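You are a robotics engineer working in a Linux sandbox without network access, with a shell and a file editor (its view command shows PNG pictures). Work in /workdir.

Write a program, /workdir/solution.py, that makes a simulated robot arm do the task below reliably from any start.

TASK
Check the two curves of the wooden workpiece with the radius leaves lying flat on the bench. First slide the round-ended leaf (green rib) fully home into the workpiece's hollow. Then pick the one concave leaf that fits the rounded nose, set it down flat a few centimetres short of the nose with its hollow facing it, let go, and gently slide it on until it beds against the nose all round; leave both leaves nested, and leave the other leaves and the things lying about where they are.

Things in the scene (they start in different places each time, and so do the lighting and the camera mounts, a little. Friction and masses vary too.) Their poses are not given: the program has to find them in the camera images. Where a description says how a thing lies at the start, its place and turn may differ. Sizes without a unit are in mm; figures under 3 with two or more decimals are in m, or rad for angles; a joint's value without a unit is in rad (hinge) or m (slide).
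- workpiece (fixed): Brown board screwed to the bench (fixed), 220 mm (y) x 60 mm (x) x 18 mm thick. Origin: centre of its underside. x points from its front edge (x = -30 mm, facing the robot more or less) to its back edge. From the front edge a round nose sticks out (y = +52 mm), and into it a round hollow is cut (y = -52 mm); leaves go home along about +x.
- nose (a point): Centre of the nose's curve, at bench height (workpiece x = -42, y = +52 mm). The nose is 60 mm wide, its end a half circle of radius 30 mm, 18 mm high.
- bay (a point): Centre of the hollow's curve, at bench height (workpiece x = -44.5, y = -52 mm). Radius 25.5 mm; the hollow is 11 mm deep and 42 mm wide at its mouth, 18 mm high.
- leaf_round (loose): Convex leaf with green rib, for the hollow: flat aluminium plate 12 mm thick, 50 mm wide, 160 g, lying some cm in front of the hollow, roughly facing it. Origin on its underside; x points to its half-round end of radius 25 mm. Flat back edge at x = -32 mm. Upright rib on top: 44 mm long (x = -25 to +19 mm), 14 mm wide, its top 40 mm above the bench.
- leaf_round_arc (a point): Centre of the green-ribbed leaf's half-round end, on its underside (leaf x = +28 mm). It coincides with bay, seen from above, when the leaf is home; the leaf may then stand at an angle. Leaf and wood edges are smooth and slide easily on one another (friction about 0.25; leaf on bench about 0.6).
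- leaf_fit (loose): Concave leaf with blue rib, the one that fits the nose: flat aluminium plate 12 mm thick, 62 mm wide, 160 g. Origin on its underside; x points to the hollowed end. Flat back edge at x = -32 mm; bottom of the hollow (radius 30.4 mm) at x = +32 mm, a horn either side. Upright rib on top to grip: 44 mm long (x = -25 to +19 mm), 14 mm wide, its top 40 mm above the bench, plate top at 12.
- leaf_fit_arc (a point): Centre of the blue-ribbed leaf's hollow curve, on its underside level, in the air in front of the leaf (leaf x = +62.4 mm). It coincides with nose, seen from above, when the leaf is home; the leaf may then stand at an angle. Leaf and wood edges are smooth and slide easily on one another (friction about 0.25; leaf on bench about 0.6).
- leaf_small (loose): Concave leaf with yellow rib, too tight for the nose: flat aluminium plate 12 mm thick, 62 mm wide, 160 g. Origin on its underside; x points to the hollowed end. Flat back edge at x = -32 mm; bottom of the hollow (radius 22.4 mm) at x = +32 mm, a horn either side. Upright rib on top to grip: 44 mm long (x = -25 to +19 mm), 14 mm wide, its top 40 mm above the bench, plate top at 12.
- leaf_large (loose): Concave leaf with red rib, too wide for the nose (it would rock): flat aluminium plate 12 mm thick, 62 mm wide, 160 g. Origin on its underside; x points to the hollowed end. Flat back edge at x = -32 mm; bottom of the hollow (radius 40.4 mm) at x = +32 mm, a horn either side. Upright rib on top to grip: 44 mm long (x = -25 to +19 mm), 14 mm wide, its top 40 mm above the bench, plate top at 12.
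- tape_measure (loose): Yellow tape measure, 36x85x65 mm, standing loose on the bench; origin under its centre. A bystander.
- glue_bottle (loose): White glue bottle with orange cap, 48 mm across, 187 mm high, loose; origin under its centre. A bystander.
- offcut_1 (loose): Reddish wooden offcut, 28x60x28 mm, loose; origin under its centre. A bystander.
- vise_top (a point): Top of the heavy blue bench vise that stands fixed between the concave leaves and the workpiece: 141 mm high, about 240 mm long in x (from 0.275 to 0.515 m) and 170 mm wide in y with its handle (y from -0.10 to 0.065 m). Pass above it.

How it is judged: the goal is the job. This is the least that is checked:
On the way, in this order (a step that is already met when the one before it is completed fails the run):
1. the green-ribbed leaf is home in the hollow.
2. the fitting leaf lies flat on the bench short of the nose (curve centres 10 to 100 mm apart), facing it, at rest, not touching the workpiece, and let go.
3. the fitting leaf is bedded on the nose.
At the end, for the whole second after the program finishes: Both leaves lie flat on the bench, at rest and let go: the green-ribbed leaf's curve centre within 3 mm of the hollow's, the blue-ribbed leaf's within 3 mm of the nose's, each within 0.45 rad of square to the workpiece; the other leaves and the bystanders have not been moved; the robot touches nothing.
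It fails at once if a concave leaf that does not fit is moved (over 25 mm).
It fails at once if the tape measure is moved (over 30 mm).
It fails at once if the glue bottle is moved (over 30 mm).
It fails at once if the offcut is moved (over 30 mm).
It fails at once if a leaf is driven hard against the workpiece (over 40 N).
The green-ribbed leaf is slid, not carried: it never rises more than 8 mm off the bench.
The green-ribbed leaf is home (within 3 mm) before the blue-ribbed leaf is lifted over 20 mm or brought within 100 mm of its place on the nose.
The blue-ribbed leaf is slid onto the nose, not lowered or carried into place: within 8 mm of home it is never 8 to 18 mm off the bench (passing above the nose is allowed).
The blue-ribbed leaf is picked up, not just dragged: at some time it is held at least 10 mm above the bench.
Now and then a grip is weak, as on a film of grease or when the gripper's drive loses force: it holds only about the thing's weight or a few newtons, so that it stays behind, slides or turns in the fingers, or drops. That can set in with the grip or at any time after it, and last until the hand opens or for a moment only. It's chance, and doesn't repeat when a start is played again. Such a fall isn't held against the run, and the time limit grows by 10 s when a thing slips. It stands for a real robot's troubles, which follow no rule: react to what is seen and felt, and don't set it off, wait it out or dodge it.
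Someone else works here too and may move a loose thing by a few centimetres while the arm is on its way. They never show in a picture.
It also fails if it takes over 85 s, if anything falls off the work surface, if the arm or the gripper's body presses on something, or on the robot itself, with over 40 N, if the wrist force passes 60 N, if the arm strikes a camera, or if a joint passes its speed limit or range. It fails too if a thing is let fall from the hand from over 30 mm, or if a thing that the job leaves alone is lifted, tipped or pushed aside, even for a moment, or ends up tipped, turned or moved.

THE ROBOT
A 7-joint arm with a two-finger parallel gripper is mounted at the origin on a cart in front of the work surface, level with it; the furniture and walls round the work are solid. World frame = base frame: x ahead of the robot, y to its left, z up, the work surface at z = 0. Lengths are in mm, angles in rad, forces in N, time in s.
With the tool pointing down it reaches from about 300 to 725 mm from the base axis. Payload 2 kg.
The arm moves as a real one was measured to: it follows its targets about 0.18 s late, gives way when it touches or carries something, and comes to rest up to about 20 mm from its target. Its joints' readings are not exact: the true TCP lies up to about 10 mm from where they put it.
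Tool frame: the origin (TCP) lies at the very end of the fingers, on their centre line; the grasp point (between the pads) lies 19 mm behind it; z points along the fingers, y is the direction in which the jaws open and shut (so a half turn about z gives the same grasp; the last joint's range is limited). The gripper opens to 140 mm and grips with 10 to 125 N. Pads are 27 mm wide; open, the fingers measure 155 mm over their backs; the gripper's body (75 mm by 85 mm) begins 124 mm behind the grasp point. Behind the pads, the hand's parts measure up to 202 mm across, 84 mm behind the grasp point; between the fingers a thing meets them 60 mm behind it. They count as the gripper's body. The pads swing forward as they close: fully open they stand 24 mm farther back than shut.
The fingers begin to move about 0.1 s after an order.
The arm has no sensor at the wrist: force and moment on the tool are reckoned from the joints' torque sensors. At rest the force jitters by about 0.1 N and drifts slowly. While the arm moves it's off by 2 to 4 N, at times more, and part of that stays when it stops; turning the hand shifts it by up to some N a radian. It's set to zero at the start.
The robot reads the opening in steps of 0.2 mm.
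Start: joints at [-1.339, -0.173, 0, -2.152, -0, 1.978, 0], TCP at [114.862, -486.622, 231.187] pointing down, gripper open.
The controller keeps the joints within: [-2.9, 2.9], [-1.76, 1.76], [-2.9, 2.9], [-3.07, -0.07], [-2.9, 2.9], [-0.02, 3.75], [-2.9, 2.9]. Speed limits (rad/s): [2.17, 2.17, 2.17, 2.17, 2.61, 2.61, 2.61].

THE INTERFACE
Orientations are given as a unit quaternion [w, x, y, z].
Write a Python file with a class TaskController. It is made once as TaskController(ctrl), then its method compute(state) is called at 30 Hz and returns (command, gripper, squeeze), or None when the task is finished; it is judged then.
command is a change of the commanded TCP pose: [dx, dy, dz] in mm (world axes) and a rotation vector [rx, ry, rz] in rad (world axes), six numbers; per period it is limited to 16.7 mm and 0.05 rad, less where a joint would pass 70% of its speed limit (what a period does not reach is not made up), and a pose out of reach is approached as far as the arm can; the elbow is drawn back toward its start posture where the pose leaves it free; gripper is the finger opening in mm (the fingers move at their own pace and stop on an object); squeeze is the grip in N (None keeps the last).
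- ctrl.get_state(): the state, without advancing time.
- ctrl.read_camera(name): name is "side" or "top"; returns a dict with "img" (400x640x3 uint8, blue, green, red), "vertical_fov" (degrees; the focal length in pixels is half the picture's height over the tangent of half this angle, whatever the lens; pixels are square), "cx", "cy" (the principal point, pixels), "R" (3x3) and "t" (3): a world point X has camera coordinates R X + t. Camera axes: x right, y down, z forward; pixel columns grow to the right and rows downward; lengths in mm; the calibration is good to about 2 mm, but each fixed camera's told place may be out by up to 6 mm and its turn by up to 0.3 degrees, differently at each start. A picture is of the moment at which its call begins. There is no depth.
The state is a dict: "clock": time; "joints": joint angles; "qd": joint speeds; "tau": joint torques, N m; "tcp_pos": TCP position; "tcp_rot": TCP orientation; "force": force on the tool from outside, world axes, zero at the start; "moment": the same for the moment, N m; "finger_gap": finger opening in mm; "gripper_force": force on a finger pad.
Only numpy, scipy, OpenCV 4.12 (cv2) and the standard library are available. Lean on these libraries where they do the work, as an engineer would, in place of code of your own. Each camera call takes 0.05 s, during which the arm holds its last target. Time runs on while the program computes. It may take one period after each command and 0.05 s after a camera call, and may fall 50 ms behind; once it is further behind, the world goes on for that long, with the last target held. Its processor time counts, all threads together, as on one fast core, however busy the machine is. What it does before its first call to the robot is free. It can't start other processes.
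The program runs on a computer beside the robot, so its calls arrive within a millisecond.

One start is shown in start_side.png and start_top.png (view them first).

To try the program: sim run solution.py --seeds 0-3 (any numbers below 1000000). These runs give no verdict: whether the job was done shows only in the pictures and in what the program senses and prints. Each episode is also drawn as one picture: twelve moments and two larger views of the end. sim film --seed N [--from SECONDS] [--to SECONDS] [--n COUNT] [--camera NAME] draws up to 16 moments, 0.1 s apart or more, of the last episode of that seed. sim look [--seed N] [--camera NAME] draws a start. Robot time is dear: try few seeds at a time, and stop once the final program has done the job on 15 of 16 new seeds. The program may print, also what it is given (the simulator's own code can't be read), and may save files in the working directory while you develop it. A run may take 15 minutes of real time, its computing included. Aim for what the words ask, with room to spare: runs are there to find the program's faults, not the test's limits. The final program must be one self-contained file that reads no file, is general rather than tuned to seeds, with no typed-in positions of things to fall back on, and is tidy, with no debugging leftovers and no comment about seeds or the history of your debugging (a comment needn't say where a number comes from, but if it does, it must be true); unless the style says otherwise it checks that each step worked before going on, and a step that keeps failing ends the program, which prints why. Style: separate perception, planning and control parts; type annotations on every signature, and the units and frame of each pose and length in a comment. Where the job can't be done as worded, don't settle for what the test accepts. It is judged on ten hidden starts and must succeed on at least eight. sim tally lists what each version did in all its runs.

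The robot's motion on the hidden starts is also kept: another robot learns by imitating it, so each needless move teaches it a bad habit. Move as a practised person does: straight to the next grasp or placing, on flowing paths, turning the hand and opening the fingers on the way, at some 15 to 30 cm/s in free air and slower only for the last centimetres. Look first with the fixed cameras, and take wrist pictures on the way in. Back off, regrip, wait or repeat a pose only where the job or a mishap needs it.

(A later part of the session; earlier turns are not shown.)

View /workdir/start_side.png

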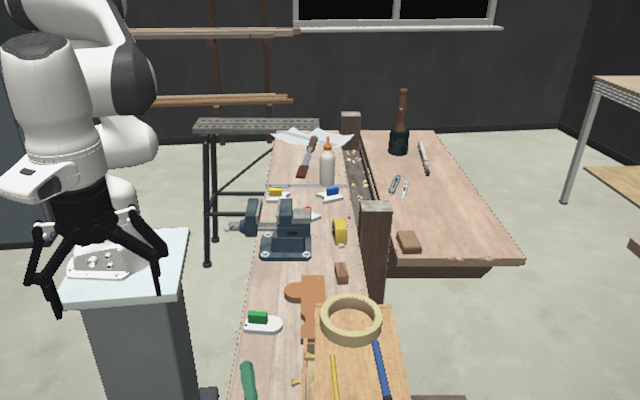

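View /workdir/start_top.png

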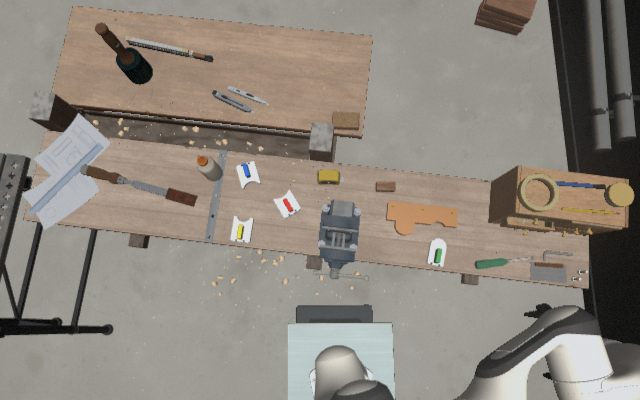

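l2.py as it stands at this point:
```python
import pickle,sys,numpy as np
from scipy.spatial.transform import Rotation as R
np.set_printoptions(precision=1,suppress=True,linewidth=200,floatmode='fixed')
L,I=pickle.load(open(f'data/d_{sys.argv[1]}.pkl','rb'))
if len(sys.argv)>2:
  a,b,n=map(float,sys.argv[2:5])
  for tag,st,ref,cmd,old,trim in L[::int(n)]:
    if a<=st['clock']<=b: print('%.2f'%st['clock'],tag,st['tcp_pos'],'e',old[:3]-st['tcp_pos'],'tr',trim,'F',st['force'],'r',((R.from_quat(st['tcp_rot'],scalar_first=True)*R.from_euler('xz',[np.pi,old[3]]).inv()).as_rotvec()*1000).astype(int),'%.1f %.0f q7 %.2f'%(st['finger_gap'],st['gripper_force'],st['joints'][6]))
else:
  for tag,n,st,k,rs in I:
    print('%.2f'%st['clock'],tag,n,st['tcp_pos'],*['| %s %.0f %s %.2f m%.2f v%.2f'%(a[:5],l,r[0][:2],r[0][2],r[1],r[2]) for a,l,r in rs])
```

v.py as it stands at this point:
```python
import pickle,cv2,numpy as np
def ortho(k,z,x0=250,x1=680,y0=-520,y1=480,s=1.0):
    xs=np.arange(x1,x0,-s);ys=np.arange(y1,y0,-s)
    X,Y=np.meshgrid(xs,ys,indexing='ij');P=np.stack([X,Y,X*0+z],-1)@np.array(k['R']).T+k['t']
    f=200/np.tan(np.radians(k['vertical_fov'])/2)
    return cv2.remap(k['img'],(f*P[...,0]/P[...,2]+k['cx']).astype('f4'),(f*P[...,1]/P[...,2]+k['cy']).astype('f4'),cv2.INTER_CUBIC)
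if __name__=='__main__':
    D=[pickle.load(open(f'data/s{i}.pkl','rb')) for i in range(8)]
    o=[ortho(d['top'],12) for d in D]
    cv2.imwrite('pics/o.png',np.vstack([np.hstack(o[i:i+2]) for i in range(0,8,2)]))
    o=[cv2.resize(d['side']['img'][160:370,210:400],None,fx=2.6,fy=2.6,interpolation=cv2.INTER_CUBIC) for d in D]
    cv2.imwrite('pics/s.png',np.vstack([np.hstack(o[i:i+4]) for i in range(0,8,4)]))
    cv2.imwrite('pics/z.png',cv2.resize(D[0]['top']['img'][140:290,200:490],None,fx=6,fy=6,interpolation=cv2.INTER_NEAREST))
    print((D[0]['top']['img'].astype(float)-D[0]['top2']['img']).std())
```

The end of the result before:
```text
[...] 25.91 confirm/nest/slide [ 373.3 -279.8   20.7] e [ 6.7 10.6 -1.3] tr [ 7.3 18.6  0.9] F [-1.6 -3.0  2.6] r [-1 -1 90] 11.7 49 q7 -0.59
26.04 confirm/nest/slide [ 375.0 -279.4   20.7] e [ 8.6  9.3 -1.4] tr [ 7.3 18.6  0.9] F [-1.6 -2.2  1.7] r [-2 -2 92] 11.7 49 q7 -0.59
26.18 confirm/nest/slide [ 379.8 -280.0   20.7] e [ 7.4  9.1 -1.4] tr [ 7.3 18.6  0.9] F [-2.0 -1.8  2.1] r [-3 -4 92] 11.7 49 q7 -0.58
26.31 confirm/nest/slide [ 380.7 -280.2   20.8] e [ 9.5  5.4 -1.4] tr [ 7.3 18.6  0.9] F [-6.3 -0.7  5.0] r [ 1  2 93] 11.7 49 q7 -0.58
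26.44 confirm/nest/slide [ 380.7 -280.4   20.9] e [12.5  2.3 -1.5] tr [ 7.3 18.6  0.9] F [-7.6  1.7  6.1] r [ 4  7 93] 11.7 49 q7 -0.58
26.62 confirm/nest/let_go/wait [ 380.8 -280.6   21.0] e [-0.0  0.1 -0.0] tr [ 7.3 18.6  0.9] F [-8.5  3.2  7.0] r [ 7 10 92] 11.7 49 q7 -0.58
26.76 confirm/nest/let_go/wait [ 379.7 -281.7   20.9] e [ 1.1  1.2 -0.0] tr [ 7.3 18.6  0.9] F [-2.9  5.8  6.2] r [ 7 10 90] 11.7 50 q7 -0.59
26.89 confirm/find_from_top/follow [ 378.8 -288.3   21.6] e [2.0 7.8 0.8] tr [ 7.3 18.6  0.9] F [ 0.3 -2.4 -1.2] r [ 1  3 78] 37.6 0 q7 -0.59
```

```bash
cd /workdir; python3 l2.py 7b4aba 5.6 12.7 3; python3 - <<'E'
import pickle,numpy as np,cv2
from v import ortho
np.set_printoptions(precision=2,suppress=True,linewidth=200)
L,I=pickle.load(open('data/d_7b4aba.pkl','rb'))
for l in L[::4]:
    if 5.5<l[1]['clock']<13: print('%.2f'%l[1]['clock'],l[1]['joints'],l[1]['qd'])
T=[r[3] for r in I if r[1]=='top']
cv2.imwrite('pics/o.png',np.vstack([ortho(T[0],12),ortho(T[-1],12)]))
E
```

View /workdir/pics/o.png

```text
5.68 fetch/reach [ 414.3 -337.9  132.2] e [-1.9  9.5  0.9] tr [ 0.2 -0.6  0.3] F [-0.0 -3.6  0.7] r [-5 -3  3] 64.0 0 q7 -0.46
5.78 fetch/reach [ 423.4 -314.4  149.7] e [-4.5  8.0 -0.8] tr [ 0.2 -0.5  0.2] F [-0.3 -2.0  1.0] r [-4 -3  7] 64.0 0 q7 -0.38
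5.88 fetch/reach [ 431.8 -288.5  160.0] e [-5.8  6.4  1.1] tr [ 0.2 -0.4  0.2] F [-0.0 -2.5 -0.1] r [-4 -2 25] 64.0 0 q7 -0.26
6.03 fetch/reach [ 441.2 -251.9  168.7] e [-3.9  8.2  5.0] tr [ 0.1 -0.4  0.2] F [-2.7 -0.4  0.4] r [-5  1 60] 64.0 0 q7 -0.05
6.13 fetch/reach [ 446.1 -231.3  173.4] e [-2.0 10.7  5.1] tr [ 0.1 -0.3  0.2] F [-1.6 -1.2 -0.1] r [-4  1 66] 64.0 0 q7 0.08
6.28 fetch/reach [ 457.8 -193.9  180.8] e [-2.3 12.1  2.8] tr [ 0.1 -0.3  0.1] F [-0.6 -1.4 -0.9] r [-2 -1 55] 64.0 0 q7 0.33
6.38 fetch/reach [ 465.0 -170.4  183.7] e [-1.6 15.4  1.7] tr [ 0.1 -0.3  0.1] F [-0.6 -1.4 -1.0] r [-7 -2 81] 64.0 0 q7 0.47
6.48 fetch/reach [ 471.5 -146.5  183.9] e [-1.5 14.0  2.0] tr [ 0.1 -0.2  0.1] F [-1.0 -2.7 -0.3] r [-6 -2 72] 64.0 0 q7 0.62
6.63 fetch/reach [ 481.2 -107.5  182.3] e [ 0.7 15.2  3.7] tr [ 0.1 -0.2  0.1] F [ 0.3  0.3 -0.0] r [-5  0 75] 64.0 0 q7 0.87
6.73 fetch/reach [485.3 -85.9 181.3] e [ 4.1 19.0  4.7] tr [ 0.1 -0.2  0.1] F [-1.0 -1.6  0.0] r [ -7   2 101] 64.0 0 q7 1.00
6.83 fetch/reach [489.1 -63.2 180.8] e [ 7.3 20.2  5.2] tr [ 0.1 -0.2  0.1] F [-0.6 -1.2 -0.9] r [-9  2 96] 64.0 0 q7 1.16
6.98 fetch/reach [497.0 -27.7 183.3] e [11.2 25.0  2.7] tr [ 0.0 -0.1  0.1] F [ 0.0  1.0 -0.2] r [-17  -2 112] 64.0 0 q7 1.39
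7.08 fetch/reach [502.8  -6.7 185.0] e [12.4 27.7  1.0] tr [ 0.0 -0.1  0.1] F [-1.4  0.6  1.8] r [-17  -7 121] 64.0 0 q7 1.53
7.23 fetch/reach [513.2  29.2 184.5] e [12.7 28.2  1.5] tr [ 0.0 -0.1  0.1] F [0.6 2.0 0.6] r [ -5 -10 118] 64.0 0 q7 1.76
7.33 fetch/reach [518.5  48.9 182.9] e [12.9 27.2  3.1] tr [0.6 1.0 0.1] F [0.6 2.0 0.1] r [  0  -9 130] 64.0 0 q7 1.87
7.43 fetch/reach [523.1  62.3 181.1] e [11.6 25.1  3.6] tr [1.1 2.1 0.2] F [0.6 2.0 1.2] r [ -1  -6 110] 64.0 0 q7 1.98
7.58 fetch/reach [525.9  79.5 173.6] e [13.5 23.6 -1.5] tr [1.0 1.9 0.2] F [1.1 2.5 1.7] r [ -4   4 102] 64.0 0 q7 2.11
7.68 fetch/reach [527.5  87.8 164.2] e [14.2 23.2 -9.0] tr [0.8 1.7 0.1] F [-0.1  1.8  1.8] r [ -3   8 102] 64.0 0 q7 2.16
7.78 fetch/reach [534.5  93.7 145.8] e [  8.9  23.1 -11.9] tr [0.7 1.5 0.1] F [0.6 1.3 1.2] r [-5 -1 93] 64.0 0 q7 2.21
7.93 fetch/reach [536.6  99.6 102.2] e [ 8.3 22.1 -9.0] tr [0.7 1.3 0.1] F [-0.7  1.9  0.3] r [ 1  3 85] 64.0 0 q7 2.26
8.03 fetch/reach [535.0 100.9  75.6] e [10.0 21.5 -1.5] tr [0.8 1.6 0.1] F [-0.2  1.1 -1.2] r [ 6 13 88] 64.0 0 q7 2.28
8.18 fetch/reach [535.3 102.1  46.3] e [ 9.9 20.6  5.0] tr [1.3 2.7 0.2] F [ 0.5  0.4 -1.5] r [ 6 15 89] 64.0 0 q7 2.30
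8.28 fetch/reach [535.4 104.1  37.6] e [ 9.8 18.7  3.3] tr [1.9 3.8 0.3] F [-0.3  1.4 -1.6] r [ 7 16 88] 64.0 0 q7 2.31
8.38 fetch/reach [536.5 105.0  34.2] e [ 8.7 17.8  0.2] tr [2.4 4.9 0.3] F [ 0.1  1.0 -1.1] r [ 5 13 89] 64.0 0 q7 2.32
8.48 fetch/reach [537.7 105.7  31.5] e [ 7.4 17.1 -2.8] tr [2.9 6.0 0.3] F [ 0.8  1.2 -0.4] r [ 2  9 89] 64.0 0 q7 2.32
8.58 fetch/reach/wait [538.0 106.7  27.3] e [ 7.2 16.0 -2.6] tr [3.4 7.1 0.2] F [ 0.7  0.9 -1.0] r [ 2  9 89] 64.0 0 q7 2.32
8.68 fetch/reach/wait [537.8 107.1  22.5] e [ 7.4 15.6  0.3] tr [4.0 8.3 0.1] F [ 0.9  1.5 -1.6] r [ 2 11 89] 64.0 0 q7 2.32
8.78 fetch/reach/wait [537.5 106.7  19.2] e [ 7.6 16.1  2.8] tr [4.5 9.4 0.2] F [ 0.6  1.7 -2.1] r [ 1 12 89] 64.0 0 q7 2.32
8.88 fetch/reach/wait [537.8 106.3  18.4] e [ 7.4 16.5  3.6] tr [ 5.0 10.5  0.3] F [ 0.4  1.8 -1.5] r [-1 12 90] 64.0 0 q7 2.32
8.98 fetch/reach/wait [538.0 106.7  18.0] e [ 7.2 16.1  4.0] tr [ 5.5 11.6  0.5] F [ 0.5  2.1 -1.0] r [-4 10 92] 64.0 0 q7 2.32
9.08 fetch/reach/wait [538.0 107.2  17.6] e [ 7.1 15.6  4.4] tr [ 6.0 12.7  0.6] F [ 0.3  2.2 -0.8] r [-6 10 94] 64.0 0 q7 2.32
9.18 fetch/reach/wait [538.2 107.7  17.4] e [ 7.0 15.0  4.6] tr [ 6.5 13.8  0.8] F [ 0.4  2.1 -0.5] r [-7 10 93] 64.0 0 q7 2.32
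9.28 fetch/reach/wait [538.7 108.3  17.5] e [ 6.4 14.4  4.5] tr [ 7.0 14.9  0.9] F [ 0.2  2.1 -0.4] r [-6 10 90] 64.0 0 q7 2.32
9.38 fetch/grip/wait [539.5 108.8  17.8] e [ 5.7 14.0  4.2] tr [ 7.3 15.7  1.0] F [ 0.1  1.6 -0.6] r [-6  9 88] 64.0 0 q7 2.32
9.53 fetch/grip/wait [540.0 109.7  17.9] e [ 5.2 13.0  4.1] tr [ 7.3 15.7  1.0] F [ 0.4  1.6 -0.6] r [-7  8 86] 64.0 0 q7 2.32
9.63 fetch/grip/wait [539.8 110.2  17.7] e [ 5.3 12.6  4.3] tr [ 7.3 15.7  1.0] F [ 0.2  1.5 -0.7] r [-7  9 85] 41.6 0 q7 2.32
9.73 fetch/grip/wait [540.1 109.6  17.5] e [ 5.0 13.1  4.5] tr [ 7.3 15.7  1.0] F [ 0.3  1.4 -0.2] r [-8  8 82] 16.6 0 q7 2.32
9.83 fetch/grip/wait [541.3 108.8  18.8] e [ 3.8 13.9  3.2] tr [ 7.3 15.7  1.0] F [ 0.1  1.7 -1.4] r [-8  6 79] 11.7 49 q7 2.32
9.93 fetch/carry [541.0 109.0  18.4] e [ 0.2 -0.2  0.1] tr [ 7.3 15.6  1.1] F [ 0.4  2.1 -1.6] r [-9  7 77] 11.7 49 q7 2.32
10.03 fetch/carry [540.8 108.4  18.0] e [0.4 0.5 0.5] tr [ 7.4 15.6  1.1] F [-0.5  5.9  3.5] r [-8  8 76] 11.7 49 q7 2.32
10.13 fetch/carry [540.9 100.5  18.3] e [0.2 8.4 2.6] tr [ 7.5 16.6  1.3] F [ 0.7  2.7 -0.4] r [-5  8 78] 11.7 49 q7 2.29
10.23 fetch/carry [541.4  91.6  19.6] e [-0.2 17.2  8.5] tr [ 7.2 16.7  1.3] F [ 0.6  0.7 -2.6] r [-7  7 75] 11.7 49 q7 2.28
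10.33 fetch/carry [542.2  91.2  26.5] e [-1.1 17.5 15.2] tr [ 6.3 14.7  1.2] F [ 1.7  1.0 -2.9] r [-6  4 71] 11.7 49 q7 2.27
10.43 fetch/carry [539.4  95.1  42.8] e [ 1.5 13.2 18.4] tr [ 5.6 12.9  1.0] F [ 0.1  1.6 -4.5] r [-5  7 73] 11.7 49 q7 2.27
10.53 fetch/carry [537.0  96.3  69.8] e [ 3.4 11.0 17.0] tr [ 4.9 11.4  0.9] F [ 0.6  2.4 -2.4] r [-8 10 76] 11.7 49 q7 2.26
10.63 fetch/carry [537.0  92.0 103.2] e [ 2.4 13.3 11.4] tr [ 4.3 10.0  0.8] F [ 1.7  1.3 -1.3] r [-11   6  75] 11.7 49 q7 2.24
10.73 fetch/carry [536.4  84.8 136.4] e [ 1.4 17.2  6.1] tr [3.8 8.8 0.7] F [ 1.6  1.0 -0.9] r [-13   0  78] 11.7 49 q7 2.21
10.83 fetch/carry [533.1  78.0 163.8] e [ 2.1 18.8  5.1] tr [3.3 7.7 0.6] F [-1.0  1.5 -0.7] r [-13  -1  74] 11.7 49 q7 2.16
10.93 fetch/carry [528.3  71.7 183.5] e [ 3.3 18.2  5.9] tr [3.1 7.5 0.6] F [-0.6  2.8 -0.8] r [-13  -1  57] 11.7 49 q7 2.08
11.03 fetch/carry [524.0  64.1 196.0] e [ 3.4 17.3  6.1] tr [3.4 8.7 0.8] F [-2.0  1.9 -0.7] r [-13   0  53] 11.7 49 q7 1.99
11.13 fetch/carry [521.2  54.8 203.3] e [ 1.5 17.3  4.2] tr [3.2 8.3 0.8] F [-0.1  2.3 -0.7] r [-14   0  67] 11.7 49 q7 1.90
11.23 fetch/carry [518.8  43.4 206.1] e [-2.5 15.8  1.9] tr [2.8 7.3 0.7] F [ 0.8  2.6 -1.2] r [-13   1  71] 11.7 49 q7 1.81
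11.33 fetch/carry [511.5  27.2 204.4] e [-4.5 13.7  3.6] tr [2.4 6.4 0.6] F [-0.0  3.5 -2.6] r [-12   7  63] 11.7 49 q7 1.69
11.43 fetch/carry [498.6   5.4 201.6] e [-3.0 12.8  6.4] tr [2.1 5.7 0.6] F [-0.1  3.0 -2.9] r [-9 17 52] 11.7 49 q7 1.53
11.53 fetch/carry [484.2 -19.7 201.3] e [-0.4 14.5  6.7] tr [1.9 5.0 0.5] F [ 0.3  1.4 -4.2] r [-1 20 49] 11.7 49 q7 1.36
11.63 fetch/carry [470.9 -45.0 203.9] e [ 1.2 16.4  4.1] tr [1.7 4.4 0.4] F [ 1.3 -1.1 -2.1] r [ 4 15 49] 11.7 49 q7 1.18
11.73 fetch/carry [458.4 -69.3 206.5] e [ 1.9 17.4  1.5] tr [1.5 3.9 0.4] F [-1.0  0.5 -0.6] r [ 3 10 48] 11.7 49 q7 1.01
11.83 fetch/carry [446.0 -91.3 206.6] e [ 2.6 16.0  1.3] tr [1.3 3.4 0.3] F [-1.2  1.6 -1.8] r [ 1  9 49] 11.7 49 q7 0.85
11.93 fetch/carry [ 433.6 -112.9  204.5] e [ 3.2 14.2  2.8] tr [1.1 3.0 0.3] F [-0.8  0.5 -2.6] r [ 2 13 50] 11.7 49 q7 0.69
12.03 fetch/carry [ 422.1 -136.7  201.5] e [ 3.1 14.7  3.7] tr [1.0 2.6 0.3] F [-1.8  0.8 -2.0] r [ 3 14 50] 11.7 49 q7 0.52
12.13 fetch/carry [ 410.7 -162.1  197.8] e [ 2.8 17.0  3.2] tr [0.9 2.3 0.2] F [-1.0 -0.2 -1.9] r [ 4 12 49] 11.7 49 q7 0.34
12.23 fetch/carry [ 398.9 -186.3  192.5] e [ 3.3 18.6  2.0] tr [0.8 2.0 0.2] F [-1.0 -0.9 -1.4] r [ 4  9 48] 11.7 49 q7 0.17
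12.33 fetch/carry [ 387.3 -207.5  184.4] e [ 3.9 18.1  0.5] tr [0.7 1.8 0.2] F [-0.1  0.0 -0.6] r [ 5  7 48] 11.7 49 q7 0.00
12.48 fetch/carry [ 371.1 -233.1  166.5] e [ 5.1 13.9 -3.6] tr [0.6 1.6 0.2] F [ 0.1 -2.5 -4.0] r [ 9 -3 38] 11.7 49 q7 -0.22
12.58 fetch/carry [ 363.5 -244.7  153.3] e [ 7.1 12.0 -6.6] tr [0.5 1.4 0.1] F [-1.6 -1.9 -1.2] r [11 -6 52] 11.7 49 q7 -0.31
12.68 fetch/carry [ 361.3 -258.3  136.1] e [ 8.4 15.3 -5.3] tr [0.5 1.2 0.1] F [-1.9 -2.7  0.2] r [  3 -10  78] 11.7 49 q7 -0.37
5.55 [-0.8   0.09  0.07 -2.2  -0.01  2.29 -0.5 ] [ 0.21 -0.59  0.02  0.03  0.07 -0.56  0.19]
5.68 [-0.77  0.02  0.09 -2.2  -0.    2.22 -0.46] [ 0.26 -0.48  0.14 -0.    0.05 -0.47  0.56]
5.82 [-0.73 -0.04  0.11 -2.2   0.    2.17 -0.34] [ 0.27 -0.35  0.22 -0.1   0.05 -0.26  1.16]
6.00 [-0.69 -0.09  0.15 -2.23  0.01  2.14 -0.09] [ 0.21 -0.25  0.23 -0.14  0.02 -0.11  1.22]
6.13 [-0.67 -0.12  0.19 -2.25  0.02  2.13  0.08] [ 0.13 -0.2   0.28 -0.08  0.12 -0.13  1.47]
6.32 [-0.64 -0.15  0.25 -2.25  0.04  2.11  0.38] [ 0.16 -0.13  0.36 -0.04  0.03 -0.05  1.37]
6.45 [-0.62 -0.17  0.29 -2.26  0.05  2.11  0.57] [ 0.13 -0.05  0.36 -0.04  0.11 -0.    1.54]
6.63 [-0.6  -0.17  0.37 -2.26  0.06  2.11  0.87] [ 0.17  0.    0.34 -0.    0.01  0.    1.33]
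6.77 [-0.58 -0.17  0.41 -2.26  0.07  2.11  1.05] [0.12 0.   0.34 0.01 0.05 0.   1.51]
6.95 [-0.55 -0.17  0.48 -2.25  0.07  2.11  1.35] [ 0.16  0.02  0.32  0.1   0.   -0.    1.34]
7.08 [-0.53 -0.16  0.51 -2.24  0.07  2.11  1.53] [ 0.13  0.14  0.3   0.19 -0.    0.    1.52]
7.27 [-0.5  -0.12  0.56 -2.19  0.07  2.11  1.8 ] [ 0.24  0.27  0.15  0.23 -0.07 -0.    1.12]
7.40 [-0.47 -0.08  0.57 -2.17  0.05  2.1   1.95] [ 0.22  0.26  0.06  0.21 -0.2  -0.01  1.05]
7.58 [-0.43 -0.03  0.58 -2.14  0.02  2.1   2.11] [ 0.21  0.26  0.    0.08 -0.14  0.02  0.61]
7.72 [-0.4   0.    0.57 -2.14 -0.01  2.13  2.18] [ 0.22  0.37 -0.07 -0.08 -0.28  0.51  0.52]
7.90 [-0.36  0.1   0.54 -2.17 -0.07  2.25  2.25] [ 0.22  0.56 -0.18 -0.2  -0.25  0.56  0.23]
8.03 [-0.33  0.16  0.52 -2.19 -0.1   2.32  2.28] [ 0.22  0.47 -0.24 -0.14 -0.29  0.5   0.18]
8.22 [-0.29  0.23  0.48 -2.21 -0.14  2.39  2.3 ] [ 0.2   0.2  -0.17 -0.02 -0.09  0.2   0.09]
8.35 [-0.26  0.24  0.45 -2.21 -0.15  2.41  2.31] [ 0.19  0.05 -0.17  0.   -0.05  0.09  0.06]
8.48 [-0.24  0.25  0.43 -2.21 -0.15  2.42  2.32] [ 0.2   0.06 -0.19  0.   -0.01  0.09  0.04]
8.62 [-0.21  0.26  0.41 -2.21 -0.15  2.43  2.32] [ 0.17  0.09 -0.17 -0.    0.    0.09  0.  ]
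8.75 [-0.19  0.27  0.38 -2.21 -0.15  2.44  2.32] [ 0.14  0.05 -0.15 -0.   -0.    0.04 -0.  ]
8.88 [-0.17  0.27  0.37 -2.21 -0.15  2.45  2.32] [ 0.13  0.   -0.11  0.   -0.    0.02  0.  ]
9.02 [-0.15  0.27  0.35 -2.21 -0.15  2.45  2.32] [ 0.13  0.   -0.11 -0.    0.    0.01 -0.  ]
9.15 [-0.14  0.27  0.34 -2.21 -0.15  2.45  2.32] [ 0.12 -0.   -0.11  0.01  0.04 -0.    0.  ]
9.28 [-0.12  0.27  0.32 -2.2  -0.14  2.45  2.32] [ 0.12  0.   -0.11  0.02  0.05  0.   -0.  ]
9.47 [-0.1   0.27  0.3  -2.2  -0.14  2.45  2.32] [ 0.12 -0.   -0.1   0.01  0.03 -0.    0.  ]
9.60 [-0.09  0.27  0.29 -2.2  -0.13  2.45  2.32] [ 0.09  0.   -0.08  0.    0.03 -0.    0.  ]
9.73 [-0.08  0.27  0.28 -2.2  -0.13  2.45  2.32] [ 0.08 -0.   -0.1   0.    0.03  0.01 -0.  ]
9.87 [-0.07  0.27  0.27 -2.2  -0.12  2.45  2.32] [ 0.09  0.   -0.09 -0.    0.04 -0.01  0.  ]
10.00 [-0.05  0.27  0.26 -2.2  -0.12  2.45  2.32] [ 0.08 -0.   -0.09 -0.01  0.06  0.01 -0.06]
10.13 [-0.05  0.27  0.24 -2.2  -0.1   2.45  2.29] [-0.   -0.06 -0.19 -0.06  0.09  0.   -0.24]
10.27 [-0.05  0.26  0.22 -2.21 -0.1   2.45  2.27] [ 0.   -0.11 -0.03  0.    0.07 -0.06 -0.04]
10.40 [-0.04  0.22  0.22 -2.21 -0.08  2.42  2.27] [ 0.1  -0.38  0.    0.04  0.17 -0.45 -0.06]
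10.53 [-0.03  0.16  0.22 -2.19 -0.06  2.34  2.26] [ 0.05 -0.57 -0.05  0.17  0.17 -0.72 -0.14]
10.67 [-0.03  0.08  0.21 -2.17 -0.04  2.24  2.23] [-0.   -0.57 -0.12  0.22  0.14 -0.71 -0.22]
10.80 [-0.03  0.01  0.19 -2.14 -0.02  2.15  2.18] [-0.   -0.45 -0.12  0.17  0.11 -0.59 -0.6 ]
10.93 [-0.03 -0.04  0.17 -2.12 -0.01  2.09  2.08] [ 0.01 -0.3  -0.13  0.07  0.06 -0.38 -0.86]
11.07 [-0.03 -0.07  0.15 -2.12 -0.    2.05  1.96] [ 0.   -0.18 -0.16  0.    0.01 -0.19 -0.88]
11.20 [-0.03 -0.09  0.13 -2.12 -0.    2.03  1.84] [ 0.   -0.12 -0.22 -0.08  0.   -0.04 -0.97]
11.33 [-0.03 -0.11  0.09 -2.15 -0.    2.03  1.69] [-0.   -0.23 -0.37 -0.33  0.   -0.   -1.38]
11.47 [-0.03 -0.15  0.03 -2.2  -0.    2.03  1.48] [-0.08 -0.38 -0.45 -0.42 -0.   -0.   -1.73]
11.60 [-0.05 -0.21 -0.03 -2.26 -0.    2.03  1.24] [-0.12 -0.41 -0.44 -0.36 -0.06 -0.   -1.77]
11.73 [-0.06 -0.26 -0.08 -2.3  -0.02  2.03  1.01] [-0.09 -0.33 -0.39 -0.29 -0.18  0.   -1.63]
11.87 [-0.07 -0.29 -0.14 -2.33 -0.04  2.03  0.8 ] [-0.08 -0.2  -0.4  -0.22 -0.17 -0.   -1.64]
12.00 [-0.09 -0.31 -0.19 -2.36 -0.07  2.04  0.57] [-0.13 -0.11 -0.44 -0.16 -0.17  0.06 -1.71]
12.13 [-0.11 -0.32 -0.25 -2.38 -0.09  2.05  0.34] [-0.16 -0.07 -0.45 -0.14 -0.17  0.12 -1.72]
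12.27 [-0.13 -0.33 -0.31 -2.4  -0.11  2.07  0.12] [-0.15 -0.01 -0.42 -0.18 -0.15  0.21 -1.7 ]
12.45 [-0.15 -0.33 -0.38 -2.44 -0.13  2.13 -0.18] [-0.14  0.05 -0.37 -0.28 -0.07  0.42 -1.37]
12.58 [-0.17 -0.31 -0.42 -2.47 -0.14  2.18 -0.31] [-0.1   0.23 -0.23 -0.19  0.    0.48 -0.78]
12.72 [-0.18 -0.26 -0.44 -2.49 -0.14  2.26 -0.39] [-0.11  0.61 -0.11 -0.06  0.11  0.68 -0.34]
12.85 [-0.2  -0.16 -0.45 -2.49 -0.09  2.35 -0.42] [-0.04  0.78  0.   -0.    0.44  0.66 -0.28]
12.98 [-0.2  -0.06 -0.44 -2.49 -0.04  2.43 -0.46] [-0.07  0.67  0.1   0.    0.3   0.53 -0.23]
```

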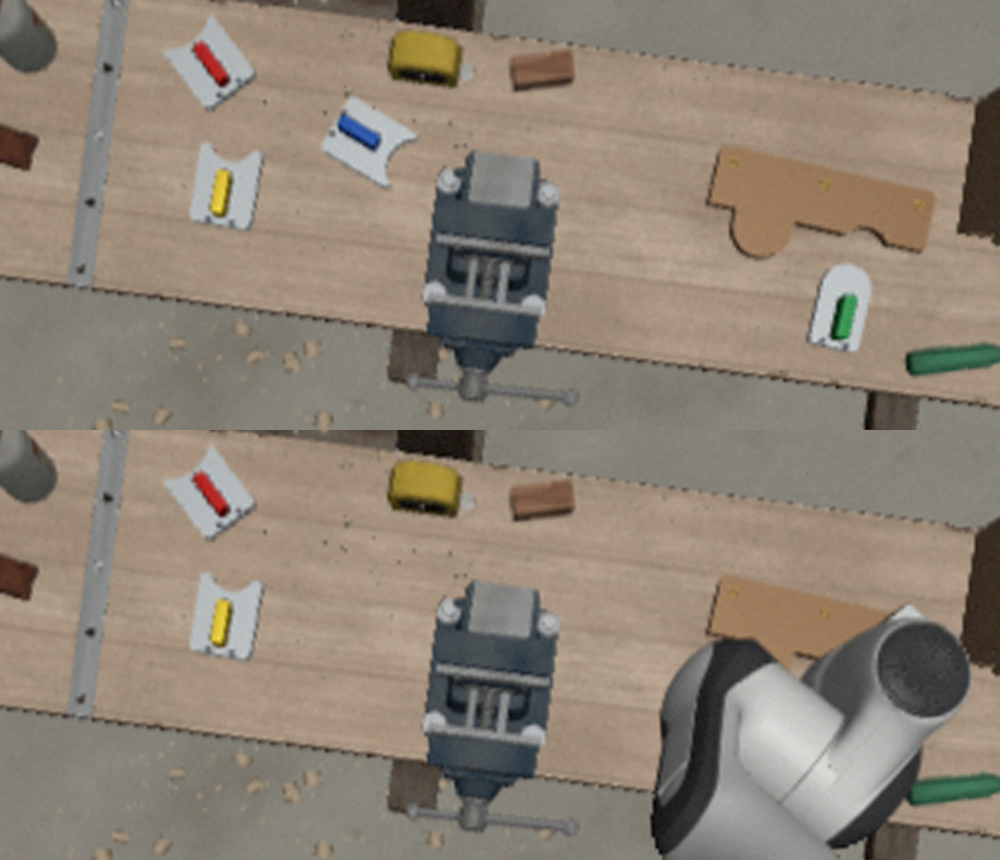

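```bash
cd /workdir; for s in 1000 1001 1002 1003 1004 1006 1007; do sim film --seed $s --from 1 --to 18 --n 2 --camera top; done; python3 - <<'E'
import cv2,glob,numpy as np
o=[]
for s in (1000,1001,1002,1003,1004,1006,1007):
    im=cv2.imread(glob.glob(f'pics/part_*_{s}.png')[0]);print(im.shape);w=im.shape[1]//2;a,b=im[:,:w],im[:,w:2*w];h=im.shape[0]
    r=np.s_[int(h*.3):int(h*.72),int(w*.25):int(w*.7)]
    o.append(cv2.resize(np.hstack([a[r],cv2.absdiff(a,b)[r]*2]),(960,300)))
o.append(o[0]*0);cv2.imwrite('pics/o.png',np.vstack([np.hstack(o[i:i+2]) for i in range(0,8,2)]))
E
```

View /workdir/pics/o.png

```text
picture: /workdir/pics/part_2_1000.png
picture: /workdir/pics/part_3_1001.png
picture: /workdir/pics/part_4_1002.png
picture: /workdir/pics/part_5_1003.png
picture: /workdir/pics/part_6_1004.png
picture: /workdir/pics/part_7_1006.png
picture: /workdir/pics/part_8_1007.png
(450, 1200, 3)
(450, 1200, 3)
(450, 1200, 3)
(450, 1200, 3)
(450, 1200, 3)
(450, 1200, 3)
(450, 1200, 3)
```

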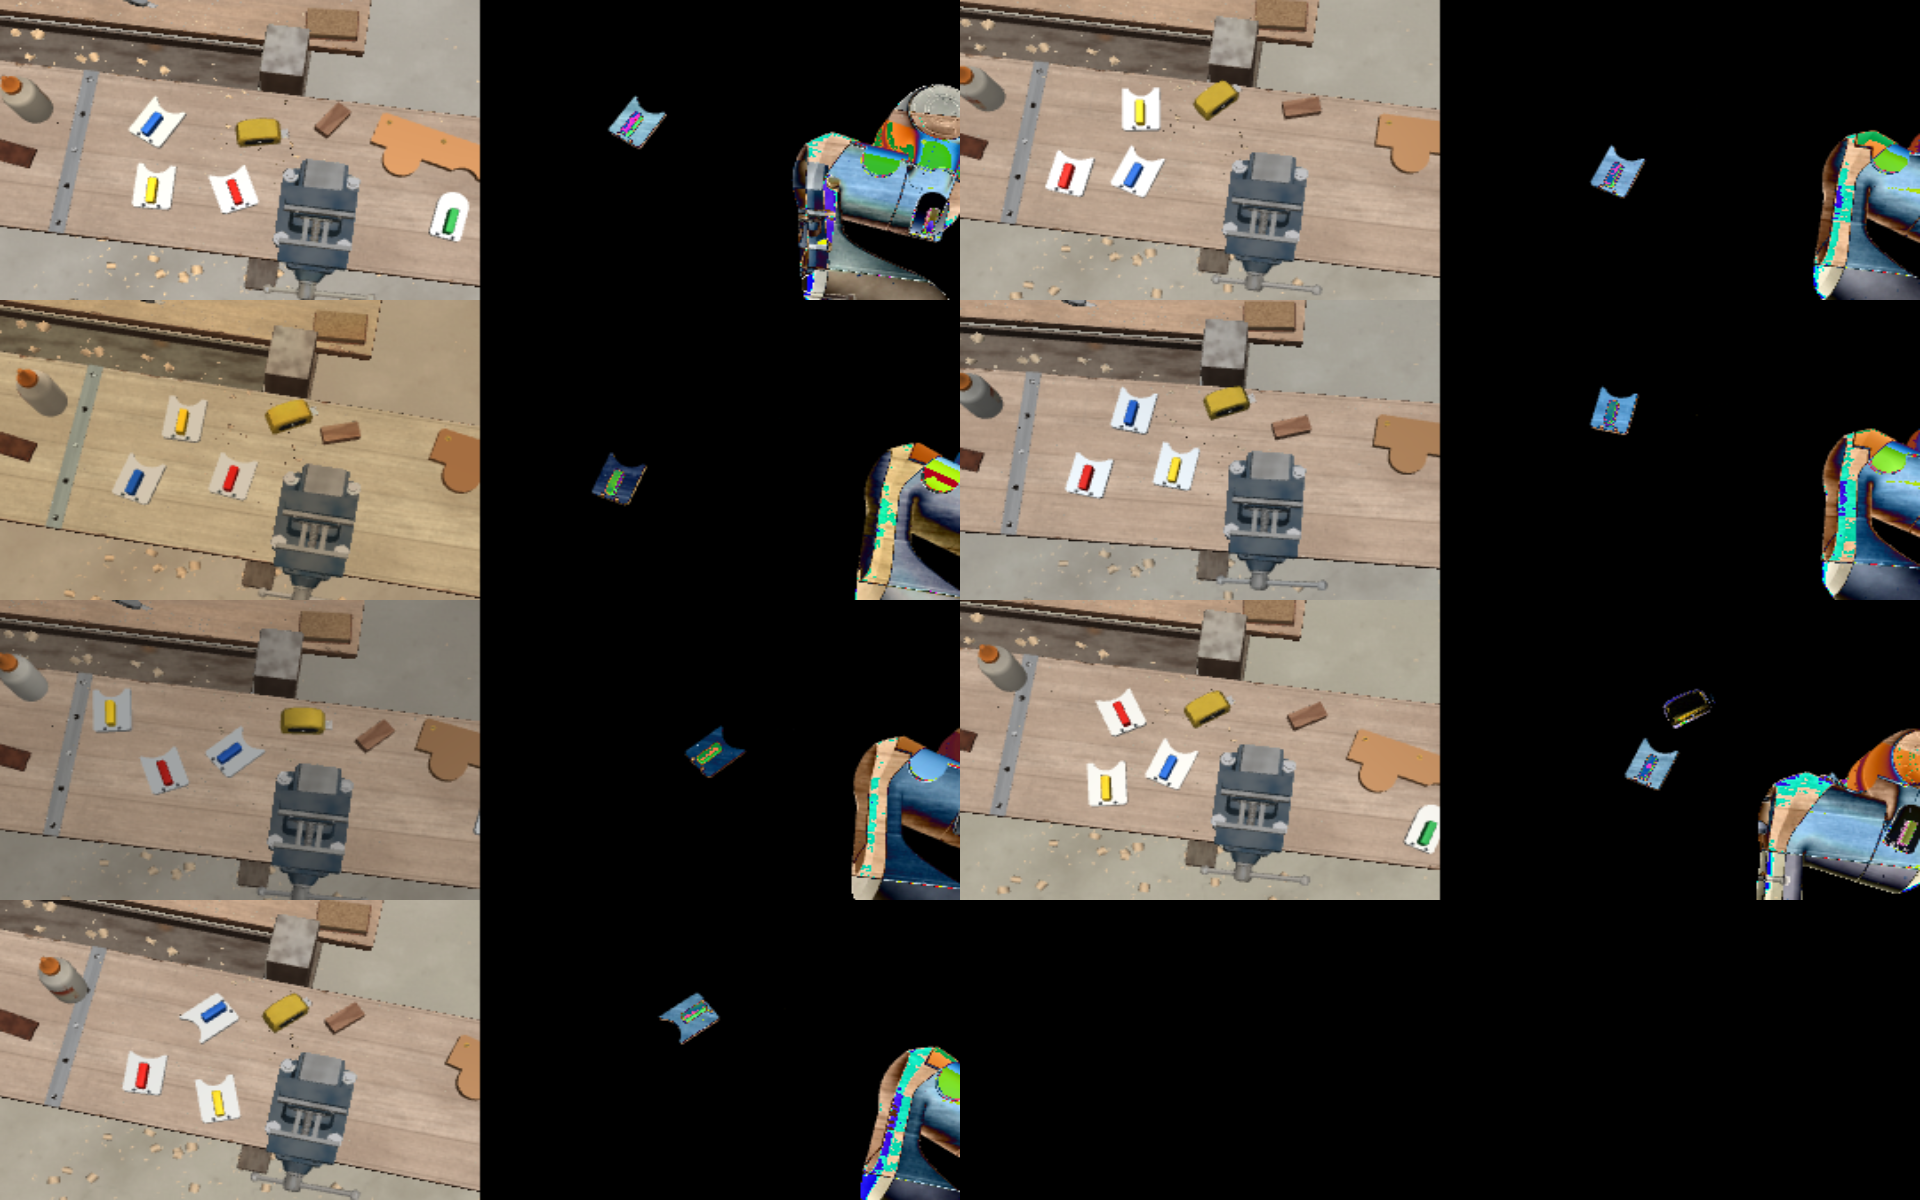

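```bash
cd /workdir; sim film --seed 1006 --from 6.8 --to 17.3 --n 16 --camera side; for t in "11.2 --to 14.4" "14.8 --to 15.1" "15.3 --to 15.6"; do sim film --seed 1006 --from $t --n 2 --camera side; done; sim film --seed 1006 --from 11.5 --to 11.9 --n 2 --camera top; python3 - <<'E'
import cv2,numpy as np
o=[]
for k in (10,11,12,13):
    im=cv2.imread(f'pics/part_{k}_1006.png')
    for a in(im[:,:600],im[:,600:]): o.append(cv2.resize(a[170:290,250:380] if k<13 else a[160:280,200:330],None,fx=3.6,fy=3.6,interpolation=cv2.INTER_CUBIC))
cv2.imwrite('pics/o.png',np.vstack([np.hstack(o[:4]),np.hstack(o[4:])]))
E
```

View /workdir/pics/o.png

View /workdir/pics/part_9_1006.png

```text
picture: /workdir/pics/part_9_1006.png
picture: /workdir/pics/part_10_1006.png
picture: /workdir/pics/part_11_1006.png
picture: /workdir/pics/part_12_1006.png
picture: /workdir/pics/part_13_1006.png
```

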